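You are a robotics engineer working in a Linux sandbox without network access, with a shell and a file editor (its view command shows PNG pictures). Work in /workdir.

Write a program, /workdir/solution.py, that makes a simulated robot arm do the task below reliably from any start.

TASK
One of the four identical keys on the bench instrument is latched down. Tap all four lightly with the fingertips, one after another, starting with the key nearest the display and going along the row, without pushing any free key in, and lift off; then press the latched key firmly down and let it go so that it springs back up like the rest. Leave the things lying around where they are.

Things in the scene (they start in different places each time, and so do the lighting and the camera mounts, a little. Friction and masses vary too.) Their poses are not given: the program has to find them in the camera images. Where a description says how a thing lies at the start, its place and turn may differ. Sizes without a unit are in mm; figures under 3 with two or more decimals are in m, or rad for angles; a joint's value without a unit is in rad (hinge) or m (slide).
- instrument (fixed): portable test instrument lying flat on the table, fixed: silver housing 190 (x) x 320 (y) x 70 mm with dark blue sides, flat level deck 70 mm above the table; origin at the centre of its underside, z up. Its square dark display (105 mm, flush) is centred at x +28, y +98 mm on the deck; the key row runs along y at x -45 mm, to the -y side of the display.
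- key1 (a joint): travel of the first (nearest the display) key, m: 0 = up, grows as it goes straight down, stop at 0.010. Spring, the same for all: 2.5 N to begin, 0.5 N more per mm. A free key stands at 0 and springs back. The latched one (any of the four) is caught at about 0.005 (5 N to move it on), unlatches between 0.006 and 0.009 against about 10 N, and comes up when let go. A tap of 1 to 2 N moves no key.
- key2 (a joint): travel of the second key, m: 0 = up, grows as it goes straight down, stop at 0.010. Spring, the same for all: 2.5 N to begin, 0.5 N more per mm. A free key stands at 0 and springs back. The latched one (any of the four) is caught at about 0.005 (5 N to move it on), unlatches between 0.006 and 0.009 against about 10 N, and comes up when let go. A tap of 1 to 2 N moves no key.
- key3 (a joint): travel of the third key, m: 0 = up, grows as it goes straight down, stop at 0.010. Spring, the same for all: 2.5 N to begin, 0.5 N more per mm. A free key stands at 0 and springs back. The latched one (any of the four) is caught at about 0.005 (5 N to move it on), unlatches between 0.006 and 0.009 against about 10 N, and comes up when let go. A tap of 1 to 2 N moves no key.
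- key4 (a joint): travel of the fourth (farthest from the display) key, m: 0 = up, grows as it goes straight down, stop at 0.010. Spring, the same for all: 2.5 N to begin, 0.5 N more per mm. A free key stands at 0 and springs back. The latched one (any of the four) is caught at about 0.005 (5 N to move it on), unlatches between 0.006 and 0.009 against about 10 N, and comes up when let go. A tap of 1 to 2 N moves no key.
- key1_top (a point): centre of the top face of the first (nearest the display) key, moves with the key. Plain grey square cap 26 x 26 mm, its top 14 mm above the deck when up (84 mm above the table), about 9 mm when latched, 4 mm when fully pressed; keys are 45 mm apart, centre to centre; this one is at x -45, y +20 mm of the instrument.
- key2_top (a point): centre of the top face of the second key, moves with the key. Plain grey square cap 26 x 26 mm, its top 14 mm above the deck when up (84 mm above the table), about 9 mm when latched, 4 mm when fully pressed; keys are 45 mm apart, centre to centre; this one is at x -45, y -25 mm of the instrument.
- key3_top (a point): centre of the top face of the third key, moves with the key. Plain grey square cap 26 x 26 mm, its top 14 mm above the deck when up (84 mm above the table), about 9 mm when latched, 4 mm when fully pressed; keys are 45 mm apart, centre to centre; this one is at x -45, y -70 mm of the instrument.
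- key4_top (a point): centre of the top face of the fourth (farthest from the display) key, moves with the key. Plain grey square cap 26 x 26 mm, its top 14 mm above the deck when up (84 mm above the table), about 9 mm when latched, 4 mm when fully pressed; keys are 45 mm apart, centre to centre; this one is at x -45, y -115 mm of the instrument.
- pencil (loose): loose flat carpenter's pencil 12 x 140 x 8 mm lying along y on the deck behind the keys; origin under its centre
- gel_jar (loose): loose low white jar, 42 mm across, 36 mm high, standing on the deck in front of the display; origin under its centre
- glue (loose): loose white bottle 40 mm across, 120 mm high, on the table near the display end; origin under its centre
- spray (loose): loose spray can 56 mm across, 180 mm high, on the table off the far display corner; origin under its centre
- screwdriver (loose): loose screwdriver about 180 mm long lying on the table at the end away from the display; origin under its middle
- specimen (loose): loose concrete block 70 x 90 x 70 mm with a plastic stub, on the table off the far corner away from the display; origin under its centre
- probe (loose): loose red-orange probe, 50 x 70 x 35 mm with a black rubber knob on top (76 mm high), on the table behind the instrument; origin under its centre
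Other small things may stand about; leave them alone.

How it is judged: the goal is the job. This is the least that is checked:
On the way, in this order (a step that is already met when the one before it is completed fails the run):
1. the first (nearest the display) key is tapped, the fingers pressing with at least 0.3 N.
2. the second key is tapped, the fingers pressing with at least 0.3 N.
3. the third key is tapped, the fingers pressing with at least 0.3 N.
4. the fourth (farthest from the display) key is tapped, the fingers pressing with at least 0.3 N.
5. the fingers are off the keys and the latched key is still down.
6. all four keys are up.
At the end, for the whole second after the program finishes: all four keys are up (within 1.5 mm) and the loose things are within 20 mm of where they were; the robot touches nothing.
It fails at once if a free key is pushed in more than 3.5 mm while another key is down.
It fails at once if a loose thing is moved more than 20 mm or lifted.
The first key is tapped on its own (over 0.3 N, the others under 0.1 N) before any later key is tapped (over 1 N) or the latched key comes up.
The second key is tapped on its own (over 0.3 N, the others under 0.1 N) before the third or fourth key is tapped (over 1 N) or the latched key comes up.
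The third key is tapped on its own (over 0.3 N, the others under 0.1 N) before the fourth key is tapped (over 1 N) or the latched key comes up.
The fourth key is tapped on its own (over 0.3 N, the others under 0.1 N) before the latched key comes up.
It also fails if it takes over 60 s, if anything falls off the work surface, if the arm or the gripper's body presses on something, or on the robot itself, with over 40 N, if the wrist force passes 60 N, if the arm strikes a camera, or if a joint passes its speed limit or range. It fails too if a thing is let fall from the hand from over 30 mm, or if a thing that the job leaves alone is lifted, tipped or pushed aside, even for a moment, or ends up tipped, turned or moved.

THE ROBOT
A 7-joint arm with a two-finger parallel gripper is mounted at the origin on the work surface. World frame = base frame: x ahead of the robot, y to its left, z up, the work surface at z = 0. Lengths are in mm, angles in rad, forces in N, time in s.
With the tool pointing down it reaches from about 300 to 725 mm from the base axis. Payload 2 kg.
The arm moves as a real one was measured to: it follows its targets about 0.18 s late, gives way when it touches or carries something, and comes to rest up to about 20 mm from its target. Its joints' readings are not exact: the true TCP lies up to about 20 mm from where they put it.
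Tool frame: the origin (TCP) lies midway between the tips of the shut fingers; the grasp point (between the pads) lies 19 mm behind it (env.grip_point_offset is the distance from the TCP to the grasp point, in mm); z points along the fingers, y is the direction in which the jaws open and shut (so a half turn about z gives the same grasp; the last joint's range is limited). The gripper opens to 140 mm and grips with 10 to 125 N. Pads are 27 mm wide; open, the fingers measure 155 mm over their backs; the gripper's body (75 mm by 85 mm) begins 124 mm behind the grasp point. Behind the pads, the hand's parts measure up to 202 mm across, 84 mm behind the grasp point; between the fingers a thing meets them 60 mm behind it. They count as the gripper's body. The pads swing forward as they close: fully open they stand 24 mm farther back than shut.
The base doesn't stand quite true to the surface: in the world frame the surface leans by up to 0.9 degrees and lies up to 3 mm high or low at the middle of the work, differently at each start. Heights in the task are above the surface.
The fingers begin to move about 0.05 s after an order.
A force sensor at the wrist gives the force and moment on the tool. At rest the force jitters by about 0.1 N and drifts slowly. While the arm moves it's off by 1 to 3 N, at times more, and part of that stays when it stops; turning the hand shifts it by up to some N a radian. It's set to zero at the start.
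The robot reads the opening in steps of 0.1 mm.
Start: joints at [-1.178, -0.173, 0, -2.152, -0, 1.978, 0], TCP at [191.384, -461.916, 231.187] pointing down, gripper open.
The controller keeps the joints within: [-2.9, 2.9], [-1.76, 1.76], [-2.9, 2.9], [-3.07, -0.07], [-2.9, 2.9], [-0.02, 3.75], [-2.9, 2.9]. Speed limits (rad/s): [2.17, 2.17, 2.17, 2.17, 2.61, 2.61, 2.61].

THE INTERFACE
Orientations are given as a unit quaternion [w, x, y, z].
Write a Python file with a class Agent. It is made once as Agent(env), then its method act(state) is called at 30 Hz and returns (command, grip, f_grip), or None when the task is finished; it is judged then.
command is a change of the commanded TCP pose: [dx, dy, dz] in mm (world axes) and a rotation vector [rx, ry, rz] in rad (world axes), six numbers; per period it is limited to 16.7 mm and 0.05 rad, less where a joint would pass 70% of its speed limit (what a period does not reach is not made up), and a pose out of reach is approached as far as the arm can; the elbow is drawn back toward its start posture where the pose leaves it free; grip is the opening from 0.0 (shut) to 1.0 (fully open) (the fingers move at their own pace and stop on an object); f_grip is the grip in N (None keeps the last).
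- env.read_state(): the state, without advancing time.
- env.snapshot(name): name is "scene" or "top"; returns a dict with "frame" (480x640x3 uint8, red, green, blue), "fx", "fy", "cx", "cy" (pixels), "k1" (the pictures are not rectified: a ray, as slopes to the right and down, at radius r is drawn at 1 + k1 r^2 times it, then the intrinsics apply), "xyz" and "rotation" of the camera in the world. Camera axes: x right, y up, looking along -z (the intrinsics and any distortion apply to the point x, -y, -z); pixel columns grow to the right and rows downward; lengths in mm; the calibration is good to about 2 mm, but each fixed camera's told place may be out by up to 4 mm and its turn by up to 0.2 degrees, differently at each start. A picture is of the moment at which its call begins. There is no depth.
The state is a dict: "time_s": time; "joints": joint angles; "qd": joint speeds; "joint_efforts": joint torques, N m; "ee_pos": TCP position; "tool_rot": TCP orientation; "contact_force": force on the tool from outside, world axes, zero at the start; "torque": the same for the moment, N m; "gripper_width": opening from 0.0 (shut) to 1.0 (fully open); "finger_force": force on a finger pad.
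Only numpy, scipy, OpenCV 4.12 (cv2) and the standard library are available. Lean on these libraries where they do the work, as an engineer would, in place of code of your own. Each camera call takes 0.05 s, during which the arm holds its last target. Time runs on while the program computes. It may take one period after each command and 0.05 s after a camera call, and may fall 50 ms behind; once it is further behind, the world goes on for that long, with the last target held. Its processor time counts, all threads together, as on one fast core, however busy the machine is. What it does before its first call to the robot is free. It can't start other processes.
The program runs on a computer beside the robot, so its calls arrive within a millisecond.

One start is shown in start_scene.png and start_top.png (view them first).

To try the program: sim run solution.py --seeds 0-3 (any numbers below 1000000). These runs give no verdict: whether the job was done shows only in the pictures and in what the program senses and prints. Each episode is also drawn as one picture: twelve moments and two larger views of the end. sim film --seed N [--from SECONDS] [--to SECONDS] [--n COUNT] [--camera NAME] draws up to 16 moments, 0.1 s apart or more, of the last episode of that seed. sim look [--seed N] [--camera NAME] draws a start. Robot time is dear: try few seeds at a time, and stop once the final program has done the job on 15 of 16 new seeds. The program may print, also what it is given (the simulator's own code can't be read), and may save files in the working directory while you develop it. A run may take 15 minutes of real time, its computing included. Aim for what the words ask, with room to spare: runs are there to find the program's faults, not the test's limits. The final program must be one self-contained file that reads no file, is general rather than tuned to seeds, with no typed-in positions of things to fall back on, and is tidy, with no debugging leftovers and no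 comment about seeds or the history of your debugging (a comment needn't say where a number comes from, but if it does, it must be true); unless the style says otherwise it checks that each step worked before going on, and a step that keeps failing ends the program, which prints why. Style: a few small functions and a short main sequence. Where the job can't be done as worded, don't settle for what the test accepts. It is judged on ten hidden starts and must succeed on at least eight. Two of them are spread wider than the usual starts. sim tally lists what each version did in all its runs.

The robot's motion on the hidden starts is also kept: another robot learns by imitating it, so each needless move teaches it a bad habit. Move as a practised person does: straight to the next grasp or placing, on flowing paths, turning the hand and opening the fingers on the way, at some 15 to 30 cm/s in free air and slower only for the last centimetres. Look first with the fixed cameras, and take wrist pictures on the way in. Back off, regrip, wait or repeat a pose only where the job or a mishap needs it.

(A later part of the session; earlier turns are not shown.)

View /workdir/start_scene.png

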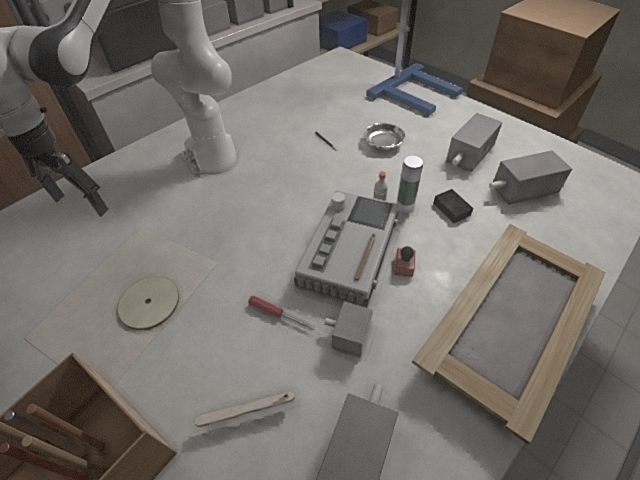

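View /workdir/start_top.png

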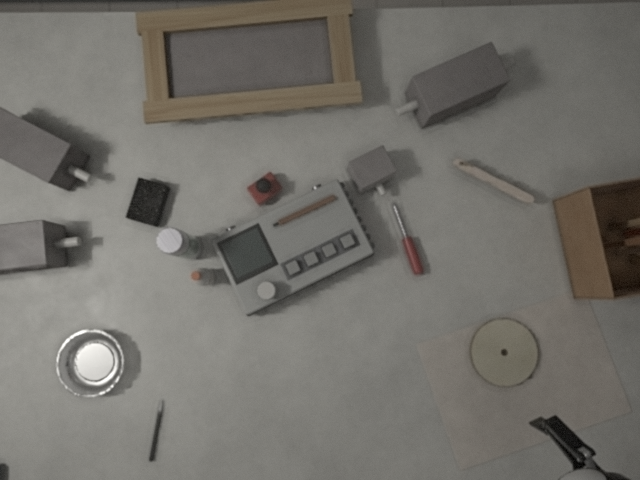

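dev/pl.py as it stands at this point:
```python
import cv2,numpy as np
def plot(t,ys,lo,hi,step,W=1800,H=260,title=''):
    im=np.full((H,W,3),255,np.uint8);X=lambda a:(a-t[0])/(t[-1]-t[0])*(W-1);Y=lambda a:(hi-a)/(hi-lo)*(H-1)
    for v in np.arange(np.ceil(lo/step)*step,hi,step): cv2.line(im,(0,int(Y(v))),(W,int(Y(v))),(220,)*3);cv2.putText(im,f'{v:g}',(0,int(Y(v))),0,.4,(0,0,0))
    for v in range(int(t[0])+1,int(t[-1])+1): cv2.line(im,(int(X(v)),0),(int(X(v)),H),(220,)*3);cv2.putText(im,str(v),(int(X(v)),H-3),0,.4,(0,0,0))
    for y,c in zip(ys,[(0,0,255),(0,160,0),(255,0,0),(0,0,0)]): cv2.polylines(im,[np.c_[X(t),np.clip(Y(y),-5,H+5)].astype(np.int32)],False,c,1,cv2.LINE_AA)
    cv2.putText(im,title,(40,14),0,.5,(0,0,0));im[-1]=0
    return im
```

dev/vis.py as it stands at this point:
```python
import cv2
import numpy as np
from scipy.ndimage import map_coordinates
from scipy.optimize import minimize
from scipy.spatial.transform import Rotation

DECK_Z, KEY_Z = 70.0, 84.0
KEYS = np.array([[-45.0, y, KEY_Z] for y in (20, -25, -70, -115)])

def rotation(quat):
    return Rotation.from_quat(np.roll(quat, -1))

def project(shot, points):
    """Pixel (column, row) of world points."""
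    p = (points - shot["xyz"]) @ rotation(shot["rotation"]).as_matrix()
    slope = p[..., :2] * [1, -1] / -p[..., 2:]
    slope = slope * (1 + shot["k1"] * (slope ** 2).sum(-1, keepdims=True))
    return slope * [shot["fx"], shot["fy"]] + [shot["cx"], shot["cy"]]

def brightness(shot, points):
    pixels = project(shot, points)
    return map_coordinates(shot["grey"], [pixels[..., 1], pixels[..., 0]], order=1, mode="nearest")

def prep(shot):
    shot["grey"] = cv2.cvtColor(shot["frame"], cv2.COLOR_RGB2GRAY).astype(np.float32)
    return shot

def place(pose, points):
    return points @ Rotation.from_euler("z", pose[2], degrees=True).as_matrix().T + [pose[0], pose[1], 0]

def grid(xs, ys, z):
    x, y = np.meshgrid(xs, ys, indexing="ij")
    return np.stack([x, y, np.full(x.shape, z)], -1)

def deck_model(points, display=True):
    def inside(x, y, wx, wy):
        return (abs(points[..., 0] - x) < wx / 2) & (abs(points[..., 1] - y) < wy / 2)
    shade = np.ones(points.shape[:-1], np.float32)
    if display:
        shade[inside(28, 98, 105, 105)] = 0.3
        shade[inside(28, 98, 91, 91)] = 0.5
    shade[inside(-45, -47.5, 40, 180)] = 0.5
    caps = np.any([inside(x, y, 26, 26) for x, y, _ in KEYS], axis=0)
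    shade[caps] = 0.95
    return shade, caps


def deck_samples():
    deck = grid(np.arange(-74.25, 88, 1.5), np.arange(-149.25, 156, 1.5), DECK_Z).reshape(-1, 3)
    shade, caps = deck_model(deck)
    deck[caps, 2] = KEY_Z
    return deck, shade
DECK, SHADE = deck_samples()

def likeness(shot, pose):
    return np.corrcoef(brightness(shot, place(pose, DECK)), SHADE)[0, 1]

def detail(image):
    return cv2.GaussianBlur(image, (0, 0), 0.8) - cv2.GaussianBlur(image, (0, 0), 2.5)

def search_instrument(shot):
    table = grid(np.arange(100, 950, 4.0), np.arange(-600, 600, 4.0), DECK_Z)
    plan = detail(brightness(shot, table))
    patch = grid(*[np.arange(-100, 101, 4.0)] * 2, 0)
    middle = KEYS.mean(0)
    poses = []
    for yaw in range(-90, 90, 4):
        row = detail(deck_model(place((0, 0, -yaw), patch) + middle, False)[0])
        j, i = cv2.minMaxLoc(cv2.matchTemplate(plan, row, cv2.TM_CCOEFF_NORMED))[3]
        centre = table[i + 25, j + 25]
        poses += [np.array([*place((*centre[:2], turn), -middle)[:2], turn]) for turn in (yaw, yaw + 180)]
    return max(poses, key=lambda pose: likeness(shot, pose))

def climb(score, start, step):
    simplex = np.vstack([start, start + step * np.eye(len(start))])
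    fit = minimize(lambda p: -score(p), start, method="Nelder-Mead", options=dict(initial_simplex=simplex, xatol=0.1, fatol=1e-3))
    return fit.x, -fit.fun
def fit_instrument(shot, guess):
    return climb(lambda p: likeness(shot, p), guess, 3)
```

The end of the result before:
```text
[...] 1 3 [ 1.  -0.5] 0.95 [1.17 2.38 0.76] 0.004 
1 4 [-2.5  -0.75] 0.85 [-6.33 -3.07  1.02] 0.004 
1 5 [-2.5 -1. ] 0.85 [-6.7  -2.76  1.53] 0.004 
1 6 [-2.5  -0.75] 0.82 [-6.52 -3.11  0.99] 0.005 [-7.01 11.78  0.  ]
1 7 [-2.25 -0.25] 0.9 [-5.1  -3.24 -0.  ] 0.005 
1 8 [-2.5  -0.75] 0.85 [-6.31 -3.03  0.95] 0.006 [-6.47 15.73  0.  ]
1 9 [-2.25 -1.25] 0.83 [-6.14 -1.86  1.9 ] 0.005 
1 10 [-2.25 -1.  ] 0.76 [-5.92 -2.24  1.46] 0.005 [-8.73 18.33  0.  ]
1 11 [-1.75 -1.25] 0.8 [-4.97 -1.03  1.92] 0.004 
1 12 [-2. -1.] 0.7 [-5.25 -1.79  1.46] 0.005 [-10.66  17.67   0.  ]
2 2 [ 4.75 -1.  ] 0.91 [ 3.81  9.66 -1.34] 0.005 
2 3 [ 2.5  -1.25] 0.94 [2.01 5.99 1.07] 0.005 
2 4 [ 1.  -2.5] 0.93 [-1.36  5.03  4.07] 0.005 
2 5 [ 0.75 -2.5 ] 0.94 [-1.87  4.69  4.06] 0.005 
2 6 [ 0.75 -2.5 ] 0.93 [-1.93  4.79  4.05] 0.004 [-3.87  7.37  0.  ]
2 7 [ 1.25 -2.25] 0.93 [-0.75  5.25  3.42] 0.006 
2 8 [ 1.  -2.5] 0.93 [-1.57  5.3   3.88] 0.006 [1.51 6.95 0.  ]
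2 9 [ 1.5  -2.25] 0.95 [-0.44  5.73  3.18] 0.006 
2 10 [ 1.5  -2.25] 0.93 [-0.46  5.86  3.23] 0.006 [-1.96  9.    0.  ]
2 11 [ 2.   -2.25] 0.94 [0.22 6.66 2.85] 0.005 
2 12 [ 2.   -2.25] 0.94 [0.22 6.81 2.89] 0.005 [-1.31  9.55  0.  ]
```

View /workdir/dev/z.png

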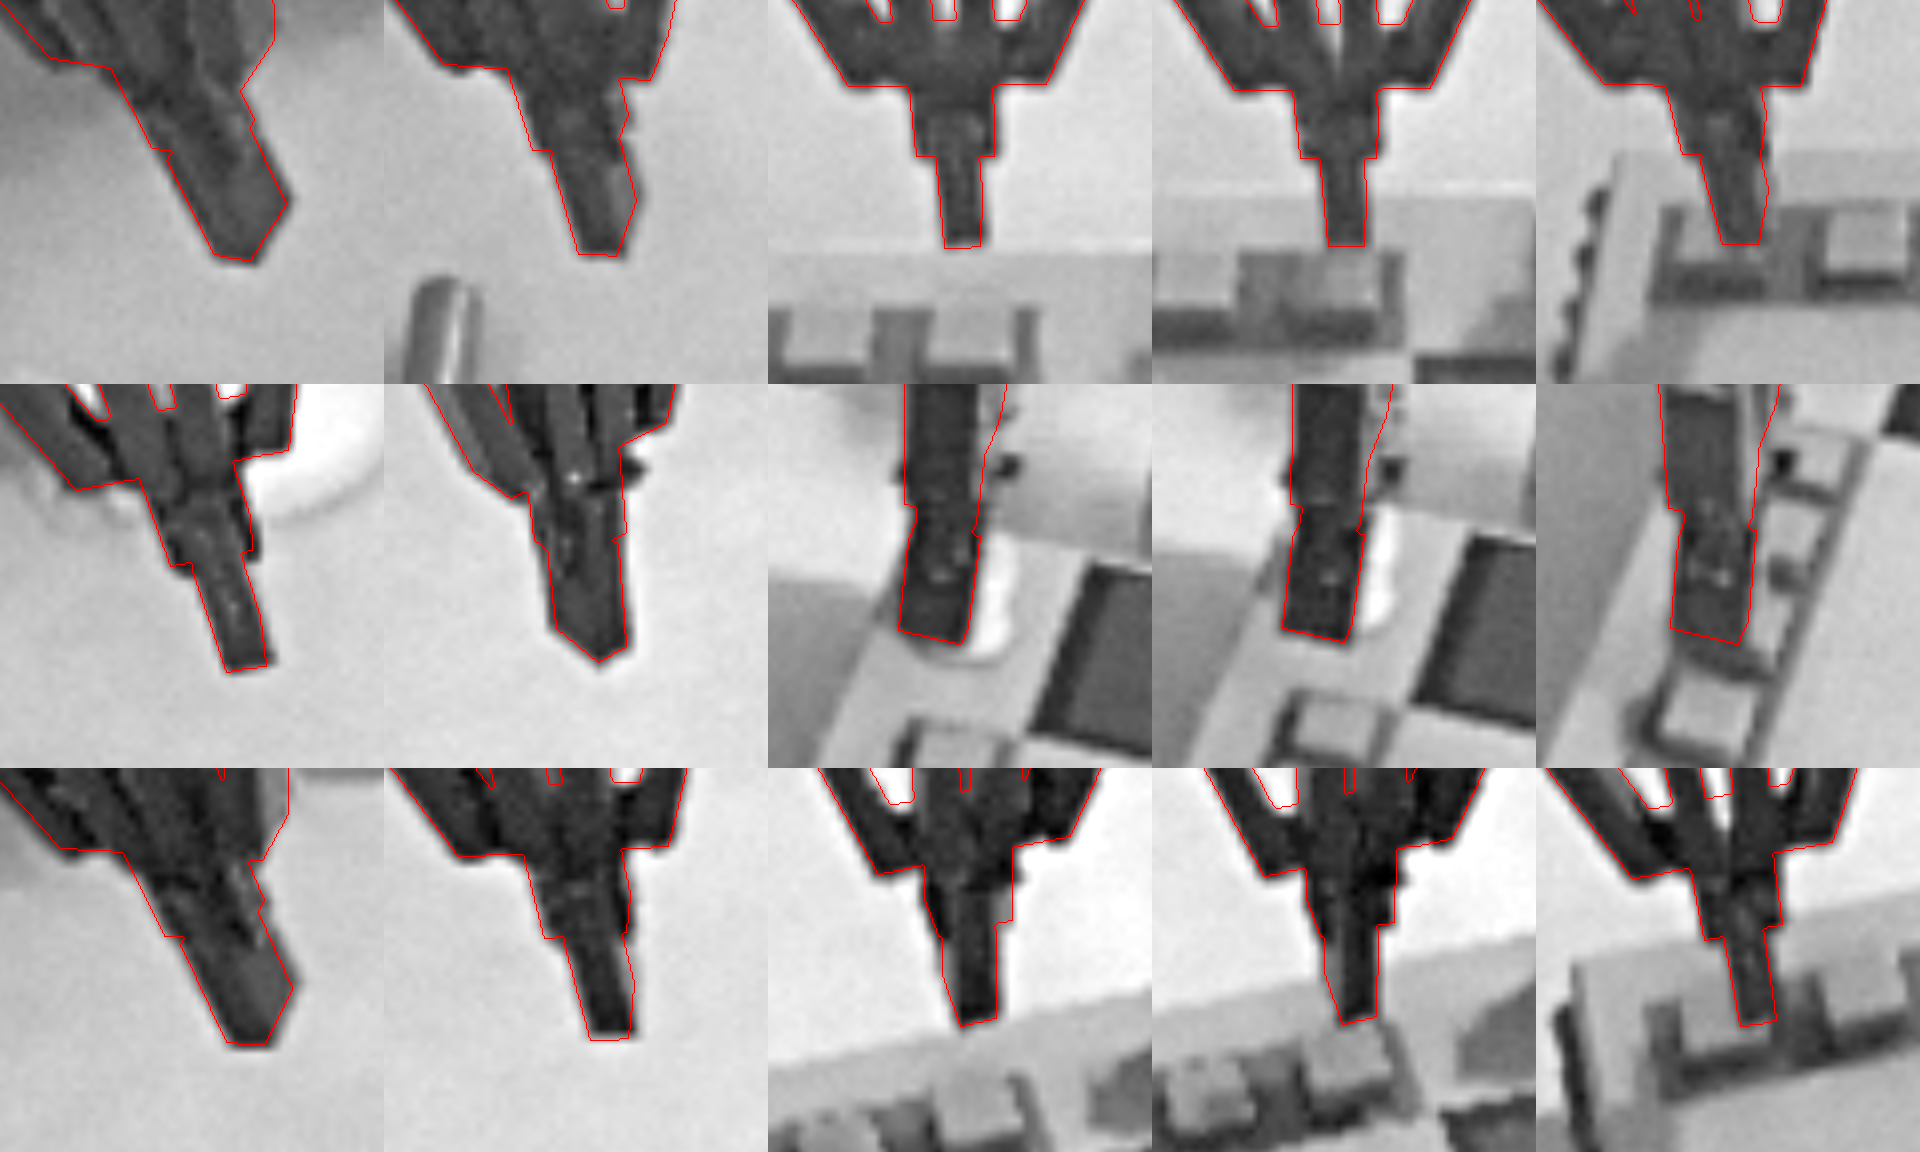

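```bash
cd /workdir; cat > solution.py <<'E'
"""Tap the instrument's four keys in order, then release the latched one.

The cameras find the instrument and show where the shut fingers really are.
The taps measure the height of each key; the low one is the latched one.
Units are mm, N and s; an instrument pose is (x, y, yaw in degrees).
"""
import cv2
import numpy as np
from scipy.interpolate import BPoly
from scipy.ndimage import map_coordinates
from scipy.optimize import minimize
from scipy.spatial.transform import Rotation

DT = 1 / 30
UP = np.array([0.0, 0.0, 1.0])

DECK_Z, KEY_Z = 70.0, 84.0
KEYS = np.array([[-45.0, y, KEY_Z] for y in (20, -25, -70, -115)])
LATCH_DEPTH = 5.0

# One shut finger as convex prisms in the tool frame: half width in x, outline in (y, z).
FINGER = [
    (11, [(0, 0), (5.5, 0), (5.5, -38.5), (0, -38.5)]),
    (8, [(0, -38.5), (11.5, -38.5), (11.5, -70.5), (0, -70.5)]),
    (9, [(0, -70.5), (28.5, -70.5), (28.5, -78.5), (0, -78.5)]),
    (9, [(17.5, -70.5), (28.5, -70.5), (55.5, -150), (44.5, -150)]),
    (10, [(4, -74.5), (13, -74.5), (15, -190), (6, -190)]),
]

TRAVEL_SPEED, ARRIVAL_SPEED, PRESS_SPEED, TAP_SPEED = 210.0, 30.0, 25.0, 5.0
TAP_FORCE, PRESS_FORCE = 0.9, 18.0
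HEIGHT_DOUBT = 14.0     # the first tap slows down this far above the key's nominal height
LAG_PERIODS = 6
TRIM_GAIN = 2.0
ATTEMPTS = 3


class StepFailed(Exception):
    pass


# ---------------------------------------------------------------- seeing

def rotation(quat):
    return Rotation.from_quat(np.roll(quat, -1))


def place(pose, points):
    """Instrument points in the world."""
    turn = Rotation.from_euler("z", pose[2], degrees=True).as_matrix()
    return points @ turn.T + [pose[0], pose[1], 0]


def grid(xs, ys, z):
    x, y = np.meshgrid(xs, ys, indexing="ij")
    return np.stack([x, y, np.full(x.shape, z)], -1)


def look(env, camera):
    shot = env.snapshot(camera)
    return dict(shot, grey=cv2.cvtColor(shot["frame"], cv2.COLOR_RGB2GRAY).astype(np.float32))


def project(shot, points):
    """Pixels (column, row) of world points."""
    local = (points - shot["xyz"]) @ rotation(shot["rotation"]).as_matrix()
    slope = local[..., :2] * [1, -1] / -local[..., 2:]
    slope *= 1 + shot["k1"] * (slope ** 2).sum(-1, keepdims=True)
    return slope * [shot["fx"], shot["fy"]] + [shot["cx"], shot["cy"]]


def brightness(shot, points):
    pixels = project(shot, points)
    return map_coordinates(shot["grey"], [pixels[..., 1], pixels[..., 0]], order=1, mode="nearest")


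def deck_model(points):
    """Relative brightness of instrument points seen from above, and which are on key caps."""
    def inside(x, y, size_x, size_y):
        return (abs(points[..., 0] - x) < size_x / 2) & (abs(points[..., 1] - y) < size_y / 2)

    caps = np.any([inside(x, y, 26, 26) for x, y, _ in KEYS], axis=0)
    strip, screen, bezel = inside(-45, -47.5, 40, 180), inside(28, 98, 91, 91), inside(28, 98, 105, 105)
    return np.select([caps, strip, screen, bezel], [0.95, 0.5, 0.5, 0.3], 1).astype(np.float32), caps


def key_row_candidates(shot):
    """For each yaw, the instrument pose at which the picture looks most like the key row."""
    def detail(image):
        return cv2.GaussianBlur(image, (0, 0), 0.8) - cv2.GaussianBlur(image, (0, 0), 2.5)

    cell, half, middle = 4.0, 24, KEYS.mean(0)
    table = grid(np.arange(150, 900, cell), np.arange(-550, 550, cell), DECK_Z)
    plan = detail(brightness(shot, table))
    span = cell * np.arange(-half, half + 1)
    for yaw in range(-90, 90, 5):
        patch = place((0, 0, -yaw), grid(span, span, 0))
        row = np.where(abs(patch[..., 0]) < 20, deck_model(patch + middle)[0], np.float32(1))
        j, i = cv2.minMaxLoc(cv2.matchTemplate(plan, detail(row), cv2.TM_CCOEFF_NORMED))[3]
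        x, y, _ = table[i + half, j + half]
        for turn in (yaw, yaw + 180):
            yield np.append(place((x, y, turn), -middle)[:2], turn)


def fit_instrument(shot, guesses):
    """Refine the best of the guessed poses until the deck model matches the picture."""
    deck = grid(np.arange(-74.25, 88, 1.5), np.arange(-149.25, 156, 1.5), DECK_Z).reshape(-1, 3)
    shade, caps = deck_model(deck)
    deck[caps, 2] = KEY_Z

    def mismatch(pose, stride=1):
        return 1 - np.corrcoef(brightness(shot, place(pose, deck[::stride])), shade[::stride])[0, 1]

    start = min(guesses, key=lambda pose: mismatch(pose, 11))
    simplex = np.vstack([start, start + 3 * np.eye(3)])
    fit = minimize(mismatch, start, method="Nelder-Mead",
                   options=dict(initial_simplex=simplex, xatol=0.15, fatol=1e-3))
    if not fit.fun < 0.5:
        raise StepFailed(f"the instrument was not recognised (match {1 - fit.fun:.2f})")
    return fit.x


def finger_silhouette(shot, tcp, turn, corner, size, zoom):
    """Enlarged mask of the shut fingers in the square of the picture that starts at corner."""
    mask = np.zeros((size * zoom, size * zoom), np.float32)
    for half_width, outline in FINGER:
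        for side in (-1, 1):
            prism = [(x, side * y, z) for y, z in outline for x in (-half_width, half_width)]
            pixels = zoom * (project(shot, tcp + turn.apply(prism)) - corner)
            cv2.fillConvexPoly(mask, cv2.convexHull(pixels.round().astype(np.int32)), 1.0)
    return mask


def finger_offset(shot, empty, state):
    """Level shift from the reported TCP to the fingertips as pictured; None if they are not seen."""
    zoom, half, reach = 4, 24, 14
    tcp, turn = state["ee_pos"], rotation(state["tool_rot"])
    corner = project(shot, tcp + 25 * UP) - half
    now, before = (cv2.warpAffine(s["grey"], zoom * np.c_[np.eye(2), -corner], (2 * half * zoom,) * 2)
                   for s in (shot, empty))
    darkened = now < 0.6 * before
    if darkened.mean() < 0.03:
        return None
    # Positive where the picture has turned finger-black, negative on background and shadow.
    black = np.percentile(now[darkened], 25)
    contrast = before - black
    evidence = np.clip((black + 0.4 * contrast - now) / 20, -1, 1) * np.clip(contrast / 60, 0, 1)
    mask = finger_silhouette(shot, tcp, turn, corner - reach, 2 * (half + reach), zoom)
    _, score, _, at = cv2.minMaxLoc(cv2.matchTemplate(mask, evidence.astype(np.float32), cv2.TM_CCORR))
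    shift = reach - np.array(at) / zoom
    if score < 0.5 * evidence.clip(0).sum() or abs(shift).max() >= reach:
        return None
    pixels_per_mm = (project(shot, tcp + np.eye(3)[:2]) - project(shot, tcp)).T
    return np.append(np.linalg.solve(pixels_per_mm, shift), 0)


# ---------------------------------------------------------------- moving

class Arm:
    """Turns wanted positions into commands, trimming out the arm's sideways tracking error."""

    def __init__(self, state):
        self.states = [state]
        self.goals = [np.array(state["ee_pos"])] * LAG_PERIODS
        self.target, self.turn = self.goal, rotation(state["tool_rot"])
        self.trim = np.zeros(3)

    @property
    def goal(self):
        return self.goals[-1]

    @property
    def position(self):
        return self.states[-1]["ee_pos"]

    def recent(self, name, count):
        """The last few vertical components of a state entry."""
        return np.array([state[name][2] for state in self.states[-count:]])

    def step(self, goal, spin=(0, 0, 0), free=True):
        if free:
            error = (self.goals[-LAG_PERIODS] - self.position)[:2]
            self.trim[:2] = np.clip(self.trim[:2] + TRIM_GAIN * DT * np.clip(error, -6, 6), -25, 25)
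        self.goals.append(goal)
        change = goal + self.trim - self.target
        self.target, self.turn = self.target + change, Rotation.from_rotvec(spin) * self.turn
        return np.append(change, spin), 0.0, 40.0

    def anchor(self):
        """Count goal heights from the height reached, leaving the commanded target as it is."""
        gap = self.position[2] - self.goal[2]
        self.goals[-1] = self.goal + gap * UP
        self.trim[2] -= gap


def glide(arm, via, end, seconds, arrival=np.zeros(3), turn=None):
    """Follow a Bezier curve from rest to end, arriving with the given velocity."""
    points = [arm.goal, arm.goal, *via, end - arrival * seconds / (len(via) + 3), end]
    phase = np.linspace(0, 1, round(seconds / DT) + 1)
    path = BPoly(np.array(points)[:, None], [0, 1])(phase[1:])
    spin = np.zeros(3) if turn is None else (turn * arm.turn.inv()).as_rotvec()
    shares = np.diff(BPoly([[0], [0], [1], [1], [1]], [0, 1])(phase))
    for point, share in zip(path, shares):
        yield arm.step(point, share * spin)


def reach_over(arm, key, yaw, sight):
    """Travel high and come in along the line of sight, the fingers' thin side along the row."""
    bearing = np.degrees(np.arctan2(key[1], key[0]))
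    turn = Rotation.from_euler("xz", [180, bearing + (yaw - bearing + 90) % 180 - 90], degrees=True)
    end = key + 20 * sight + 15 * UP
    via = np.linspace(arm.goal, [*end[:2], arm.goal[2]], 6)[1:]
    via[-1, 2] = (via[-1, 2] + end[2]) / 2
    seconds = np.linalg.norm(end - arm.goal) / TRAVEL_SPEED + 0.3
    yield from glide(arm, via, end, seconds, -ARRIVAL_SPEED * UP, turn)


def hop(arm, key):
    """Lift off and arch over to just above a key."""
    top = max(arm.goal[2], key[2])
    via = [[*arm.goal[:2], top + 28]] * 2 + [[*key[:2], top + 22]] * 2
    seconds = 0.7 + np.linalg.norm(key - arm.goal) / 300
    yield from glide(arm, via, key + 10 * UP, seconds, -ARRIVAL_SPEED * UP)


def touch(arm, key, doubt, slant=UP):
    """Come down a line through the key until it is felt; returns its height and the free-air force.

    The last stretch, from doubt above the key, is slow enough for the landing not to move it.
    """
    for count in range(4, round(12 / DT)):
        forces, heights = arm.recent("contact_force", min(count, 45)), arm.recent("ee_pos", 3)
        zero = np.median(forces[:-3])
        load = forces[-3:].min() - zero
        stopped = np.ptp(heights) < 0.2
        if load > (TAP_FORCE if stopped else 2 * TAP_FORCE):
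            arm.anchor()
            return heights[-1], zero
        above = heights[-1] - key[2]
        if above < -doubt - 2 * LATCH_DEPTH:
            break
        speed = np.clip(TAP_SPEED + 2.5 * (above - doubt - 1.5), TAP_SPEED, ARRIVAL_SPEED)
        sideways = 5 * (key + above * slant - arm.goal)[:2]
        yield arm.step(arm.goal + DT * np.append(sideways, -speed))
    raise StepFailed(f"no key was felt near {key.round()}")


def press(arm, zero):
    """Push the touched key to its stop and lift off; returns the height to which it followed."""
    def load():
        return arm.recent("contact_force", 1)[0] - zero

    start = arm.goal
    while load() < PRESS_FORCE and arm.goal[2] > start[2] - 60:
        yield arm.step(arm.goal - PRESS_SPEED * DT * UP, free=False)
    followed = arm.position[2]
    while arm.position[2] < start[2] + LATCH_DEPTH + 1 and arm.goal[2] < start[2] + 40:
        if load() > 1.5:
            followed = arm.position[2]
        speed = PRESS_SPEED * (3 if arm.goal[2] < start[2] - LATCH_DEPTH else 1)
        yield arm.step(arm.goal + speed * DT * UP, free=False)
    return followed


# ---------------------------------------------------------------- the job

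def sight_fingers(env, arm, empty):
    for _ in range(ATTEMPTS):
        state = env.read_state()
        offset = finger_offset(look(env, "scene"), empty, state)
        if offset is not None:
            return offset
        yield from glide(arm, [], arm.goal + 25 * UP, 0.5)
    raise StepFailed("the fingertips were not found in the scene picture")


def tap_row(arm, keys, sight):
    """Tap the keys in order; returns where their tops were felt.

    One camera cannot tell how far along its line of sight the fingers are, so the first
    tap comes down that line, and the height at which it lands settles the matter.
    """
    height, _ = yield from touch(arm, keys[0], HEIGHT_DOUBT, sight)
    heights = [height]
    for key in keys[1:]:
        level = max(heights[-2:])       # of two keys, at least one is up
        rise = LATCH_DEPTH if len(heights) == 1 else 0
        top = key + (level - KEY_Z) * sight + rise * UP
        yield from hop(arm, top)
        height, _ = yield from touch(arm, top, 2)
        heights.append(height)
    tops = keys + (np.median(heights) - KEY_Z) * sight
    tops[:, 2] = heights
    return tops


def latched_key(heights):
    """Index of the key which, raised by the latch depth, would make the row level."""
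    unevenness = np.std(heights + LATCH_DEPTH * np.eye(4), axis=1)
    if unevenness.min() > min(1.8, np.std(heights)):
        raise StepFailed(f"the key heights {heights.round(1)} do not show one latched key")
    return int(unevenness.argmin())


def release(arm, top):
    """Press the latched key until it is felt to come back up."""
    up_height = top[2] + LATCH_DEPTH / 2
    for attempt in range(ATTEMPTS):
        yield from hop(arm, top + LATCH_DEPTH * UP)
        height, zero = yield from touch(arm, top, LATCH_DEPTH if attempt else -2)
        if height > up_height or (yield from press(arm, zero)) > up_height:
            return
    raise StepFailed("the latched key did not come up")


def job(env, arm):
    try:
        overhead, scene = look(env, "top"), look(env, "scene")
        pose = fit_instrument(overhead, key_row_candidates(overhead))
        # Keys and fingers are both placed by the scene camera, so its mounting error cancels.
        keys = place(fit_instrument(scene, [pose]), KEYS)
        sight = (scene["xyz"] - keys[0]) / (scene["xyz"][2] - KEY_Z)
        yield from reach_over(arm, keys[0], pose[2], sight)
        offset = yield from sight_fingers(env, arm, scene)
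        tops = yield from tap_row(arm, keys - offset, sight)
        latched = latched_key(tops[:, 2])
        yield from release(arm, tops[latched])
        print(f"Key heights {tops[:, 2].round(1)}: key {latched + 1} was latched and is now up.")
    except StepFailed as reason:
        print(f"Stopped: {reason}.")
    yield from glide(arm, [], arm.goal + 40 * UP, 0.5)


class Agent:
    def __init__(self, env):
        self.arm = Arm(env.read_state())
        self.job = job(env, self.arm)

    def act(self, state):
        self.arm.states.append(state)
        return next(self.job, None)
E
cat > dev/wrap.py <<'E'

import pickle
_A=Agent;_t=touch;_p=press;_l=look;_f=fit_instrument;_o=finger_offset
REC=dict(log=[],shots=[],touch=[],poses=[],press=[],ts=[])
def look(env,c):
    st=env.read_state();s=_l(env,c);REC['shots'].append(dict(s,st=st,grey=None));return s
def fit_instrument(s,g):
    p=_f(s,g);REC['poses'].append(p);return p
def finger_offset(*a):
    o=_o(*a);print('pose',REC['poses'][0].round(),'offset',None if o is None else o.round(1));return o
def touch(arm,key,doubt,slant=UP):
    r=yield from _t(arm,key,doubt,slant)
    REC['touch'].append((len(REC['log']),r,arm.position-key-(r[0]-key[2])*slant))
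    if SNAP: REC['ts'].append(dict(ENV.snapshot('scene'),st=arm.states[-1]))
    return r
def press(arm,z):
    h=arm.position[2];n=len(arm.states);r=yield from _p(arm,z);print('press depth %.1f followed %.1f'%(h-min(s['ee_pos'][2] for s in arm.states[n:]),r-h));return r
class Agent(_A):
    def __init__(s,env):
        global ENV;ENV=env;super().__init__(env)
    def act(s,st):
        r=super().act(st);REC['log'].append(dict(st,cmd=s.arm.target,goal=s.arm.goal))
        if r is None:
            REC['end']=ENV.snapshot('scene')
            F=np.array([l['contact_force'][2] for l in REC['log']]);Z=np.array([l['ee_pos'][2] for l in REC['log']])
            for i,(h,z,*_),e in REC['touch'][:4]:
                j=i
                while F[j-1]-z>.7:j-=1
                print('t %.1f peak %.2f v %.1f sink %.2f dur %.2f err'%(REC['log'][i]['time_s'],F[j:i+12].max()-z,(Z[j-4]-Z[j-1])*10,Z[j]-Z[j:i+12].min(),(F[j:i+20]-z>.7).sum()/30),e[:2].round(1))
            pickle.dump(REC,open('run_%.0f_%.0f.pkl'%tuple(REC['poses'][0][:2]),'wb'))
        return r
E
(cat solution.py; echo SNAP=True; cat dev/wrap.py) > dev/logged.py; sim run dev/logged.py --seeds 0-1
```

```bash
cd /workdir; mv run_*.pkl dev/; cat > dev/t4.py <<'E'
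import pickle,sys
from pl import *
R=[]
for f in sys.argv[1:]:
    L=pickle.load(open(f,'rb'))['log'];g=lambda k:np.array([l[k] for l in L]);t=g('time_s')
    R+=[plot(t,g('contact_force').T,-3,5,1,H=200,title=f),plot(t,g('contact_force').T,-10,25,5,H=160),plot(t,[g('cmd')[:,2],g('ee_pos')[:,2]],65,135,10,H=240,title='z'),plot(t,(g('ee_pos')-np.roll(g('goal'),6,0)).T[:2],-12,12,4,H=150,title='err')]
cv2.imwrite('dev/z.png',np.vstack(R))
E
python3 dev/t4.py dev/run_*.pkl
```

View /workdir/dev/z.png

```text
seed 0: ran (19.22 s, 0.2 s of it while the program computed)
  peaks (forces smoothed over 0.04 s; joint_speed as a share of its limit): {'wrist_N': 15.57, 'joint_speed': 0.2}
  printed:
    pose [ 563. -136.  -46.] offset [-8.1  7.6  0. ]
    press depth 4.9 followed 5.1
    Key heights [93.2 93.4 87.9 92.5]: key 3 was latched and is now up.
    t 4.5 peak 2.15 v 21.0 sink 0.25 dur 0.20 err [11.6 -5.8]
    t 7.4 peak 2.16 v 6.0 sink 0.06 dur 0.27 err [-0.3  0.1]
    t 11.2 peak 2.09 v 5.4 sink 0.01 dur 0.30 err [-0.6  0.3]
    t 13.8 peak 2.56 v 6.9 sink 0.10 dur 0.30 err [-1.   1.1]
seed 1: ran (19.24 s, 0.19 s of it while the program computed)
  peaks (forces smoothed over 0.04 s; joint_speed as a share of its limit): {'wrist_N': 19.97, 'joint_speed': 0.26}
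  printed:
    pose [638. 203.  23.] offset [-7.5  0.   0. ]
    press depth 5.8 followed 4.9
    Key heights [87.1 92.1 91.9 92. ]: key 1 was latched and is now up.
    t 7.0 peak 1.16 v 0.5 sink 0.00 dur 0.27 err [ 1.2 -1.2]
    t 8.8 peak 2.31 v 12.4 sink 0.00 dur 0.33 err [-8.1 -1.8]
    t 10.8 peak 2.36 v 4.6 sink 0.12 dur 0.27 err [-1.1 -0.5]
    t 12.7 peak 2.56 v 3.4 sink 0.08 dur 0.23 err [-3.5 -0.7]
seed 0 drawn, picture: /workdir/pics/film_11_0.png
seed 1 drawn, picture: /workdir/pics/film_11_1.png
2 run
```

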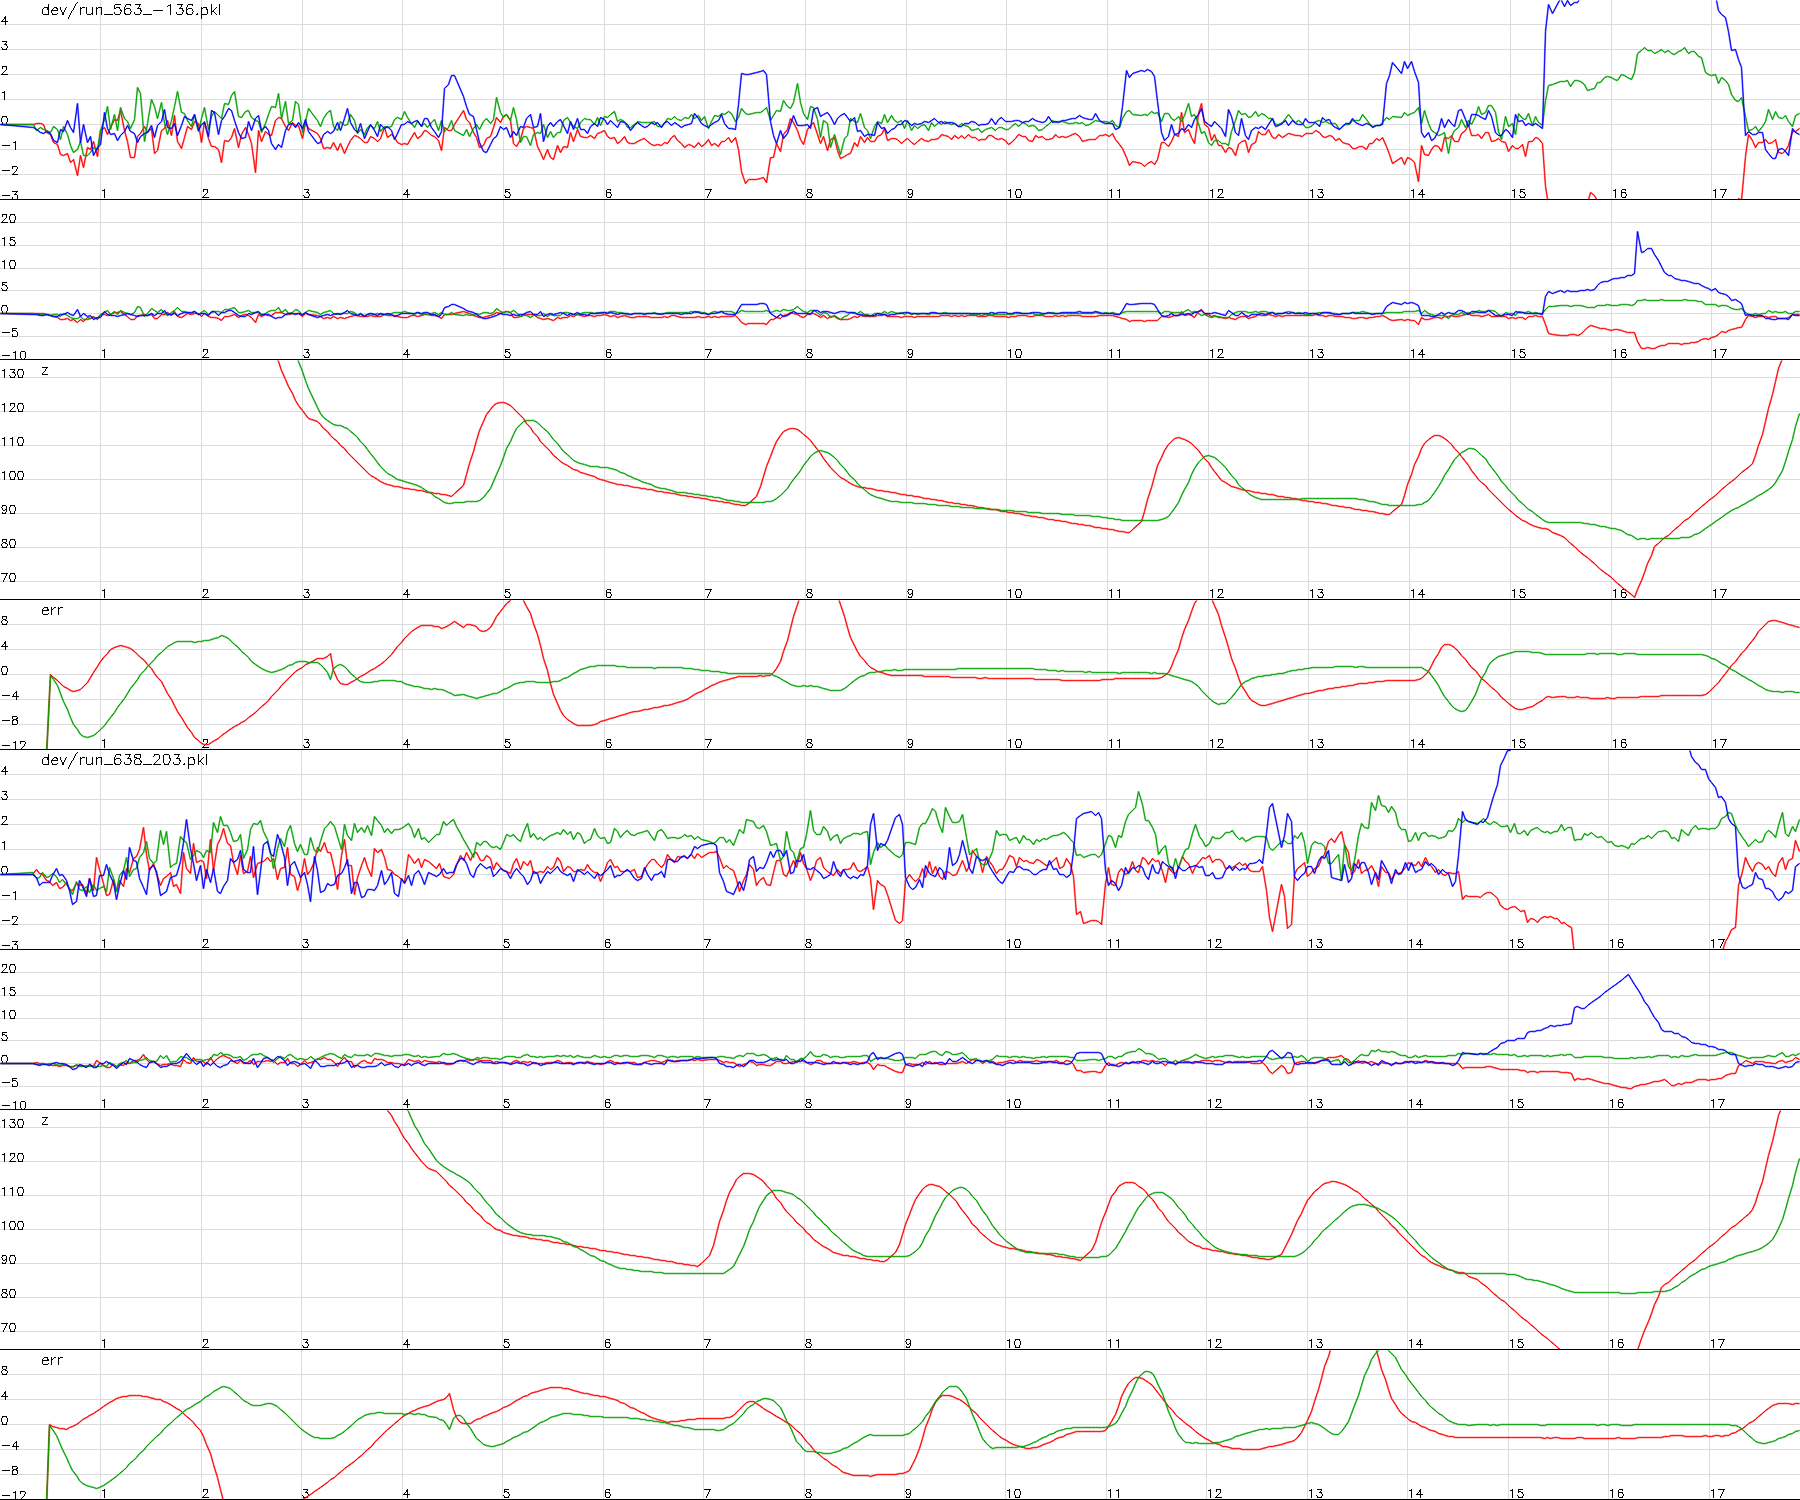

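```bash
cd /workdir; cat > dev/kin.py <<'E'
import numpy as np
from scipy.spatial.transform import Rotation
A=[0,0,0,82.5,-82.5,0,88];Dd=[333,0,316,0,384,0,0];AL=np.pi/2*np.array([0,-1,1,1,-1,1,1])
def frames(q):
    R=np.eye(3);p=np.zeros(3);o=[];z=[]
    for a,d,al,t in zip(A,Dd,AL,q):
        p=p+a*R[:,0];R=R@Rotation.from_euler('XZ',[al,t]).as_matrix();p=p+d*R[:,2];o.append(p);z.append(R[:,2])
    return np.array(o),np.array(z),R
def jac(q,tcp):
    o,z,R=frames(q);return np.c_[np.cross(z,tcp-o),z].T
E
cat > dev/idn.py <<'E'
import pickle,glob
from kin import *
from pl import *
from vis import rotation
from scipy.optimize import least_squares
np.set_printoptions(precision=4,suppress=True)
S=[];R=[]
for f in ['dev/e0.pkl','dev/e1.pkl','dev/e2.pkl']+sorted(glob.glob('dev/run_*')):
    d=pickle.load(open(f,'rb'));L=[l for l in d['log'] if l['time_s']>4.4];pose=d['pose'] if 'pose' in d else d['poses'][0]
    Rc=Rotation.from_euler('xz',[180,pose[2]],degrees=True)
    for l in (L[0],d['log'][0]):
        o,z,M=frames(l['joints']);print(M.T@(l['ee_pos']-o[-1]),(Rotation.from_matrix(M).inv()*rotation(l['tool_rot'])).as_rotvec())
    t=np.array([l['time_s'] for l in L]);q=np.array([l['joints'] for l in L]);F=np.array([l['contact_force'][2] for l in L])
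    e=np.array([np.linalg.pinv(jac(l['joints'],l['ee_pos']))@np.r_[l['cmd']+[.13,-.36,2.93]-l['ee_pos'],(Rc*rotation(l['tool_rot']).inv()).as_rotvec()] for l in L])
    qd=np.gradient(q,t,axis=0)
    for j in range(7):
        m=(abs(qd[:,j])>.004)&(F<.8)
        if m.sum()>10:
            X=np.c_[np.sign(qd[m,j]),qd[m,j],np.ones(m.sum())];c=np.linalg.lstsq(X,e[m,j],rcond=None)[0];print(f,j+1,c,np.std(X@c-e[m,j]).round(4))
    if f in('dev/e0.pkl','dev/run_563_-136.pkl'):
        for js in([1,3,5],[0,2,4,6]): R+=[plot(t,e.T[js]*1e3,-30,30,10,H=220,title='e'),plot(t,qd.T[js]*1e3,-60,60,20,H=200,title='qd')]
cv2.imwrite('dev/z.png',np.vstack(R))
E
python3 dev/idn.py
```

View /workdir/dev/z.png

```text
[ -0.     -0.    350.866] [ 0. -0.  0.]
[  0.     -0.    350.866] [0. 0. 0.]
dev/e0.pkl 1 [-0.      0.1076 -0.0044] 0.0044
dev/e0.pkl 2 [ 0.0128  0.259  -0.0145] 0.0094
dev/e0.pkl 3 [-0.0019  0.0809 -0.0013] 0.005
dev/e0.pkl 4 [ 0.0103  0.2715 -0.0008] 0.0074
dev/e0.pkl 6 [ 0.0231 -0.0091 -0.0074] 0.0037
dev/e0.pkl 7 [ 0.0173  0.1262 -0.0173] 0.0124
[  0.     -0.    350.866] [0. 0. 0.]
[  0.     -0.    350.866] [ 0.  0. -0.]
dev/e1.pkl 1 [ 0.005   0.0517 -0.0117] 0.0057
dev/e1.pkl 2 [ 0.0059  0.2822 -0.0052] 0.0046
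dev/e1.pkl 3 [0.0008 0.0222 0.0051] 0.0033
dev/e1.pkl 4 [0.0105 0.3021 0.0054] 0.0074
dev/e1.pkl 5 [0.0057 0.0333 0.0057] 0.0038
dev/e1.pkl 6 [ 0.0264  0.1311 -0.0183] 0.0047
dev/e1.pkl 7 [ 0.0081  0.2132 -0.0081] 0.0082
[ -0.     -0.    350.866] [ 0. -0. -0.]
[  0.     -0.    350.866] [ 0.  0. -0.]
dev/e2.pkl 1 [ 0.0023  0.0933 -0.0092] 0.0053
dev/e2.pkl 2 [ 0.0117  0.2746 -0.0137] 0.0082
dev/e2.pkl 3 [-0.0013  0.0729  0.0025] 0.004
dev/e2.pkl 4 [0.0103 0.3092 0.0006] 0.0062
dev/e2.pkl 5 [0.0061 0.5715 0.0061] 0.0038
dev/e2.pkl 6 [ 0.0217 -0.028  -0.0068] 0.0042
dev/e2.pkl 7 [ 0.0178  0.126  -0.0178] 0.0126
[ -0.     -0.    350.866] [ 0. -0.  0.]
[  0.     -0.    350.866] [0. 0. 0.]
dev/run_563_-136.pkl 1 [ 0.0009  0.0943 -0.007 ] 0.0078
dev/run_563_-136.pkl 2 [ 0.021   0.2057 -0.0141] 0.011
dev/run_563_-136.pkl 3 [-0.0007  0.1256  0.0013] 0.005
dev/run_563_-136.pkl 4 [ 0.0146  0.2338 -0.0027] 0.0124
dev/run_563_-136.pkl 5 [0.0112 0.2117 0.0112] 0.0046
dev/run_563_-136.pkl 6 [ 0.0182  0.2259 -0.0087] 0.0102
dev/run_563_-136.pkl 7 [ 0.0263  0.1267 -0.0102] 0.0122
[  0.     -0.    350.866] [0. 0. 0.]
[  0.     -0.    350.866] [ 0.  0. -0.]
dev/run_638_203.pkl 1 [ 0.0006  0.1669 -0.0064] 0.0106
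dev/run_638_203.pkl 2 [ 0.0207  0.1731 -0.0108] 0.0097
dev/run_638_203.pkl 3 [0.0028 0.0549 0.0056] 0.0047
dev/run_638_203.pkl 4 [ 0.0219  0.2561 -0.0005] 0.0143
dev/run_638_203.pkl 5 [ 0.0064 -0.0288  0.0064] 0.0048
dev/run_638_203.pkl 6 [ 0.0223  0.2063 -0.0145] 0.0096
dev/run_638_203.pkl 7 [0.0249 0.1576 0.0006] 0.0163
```

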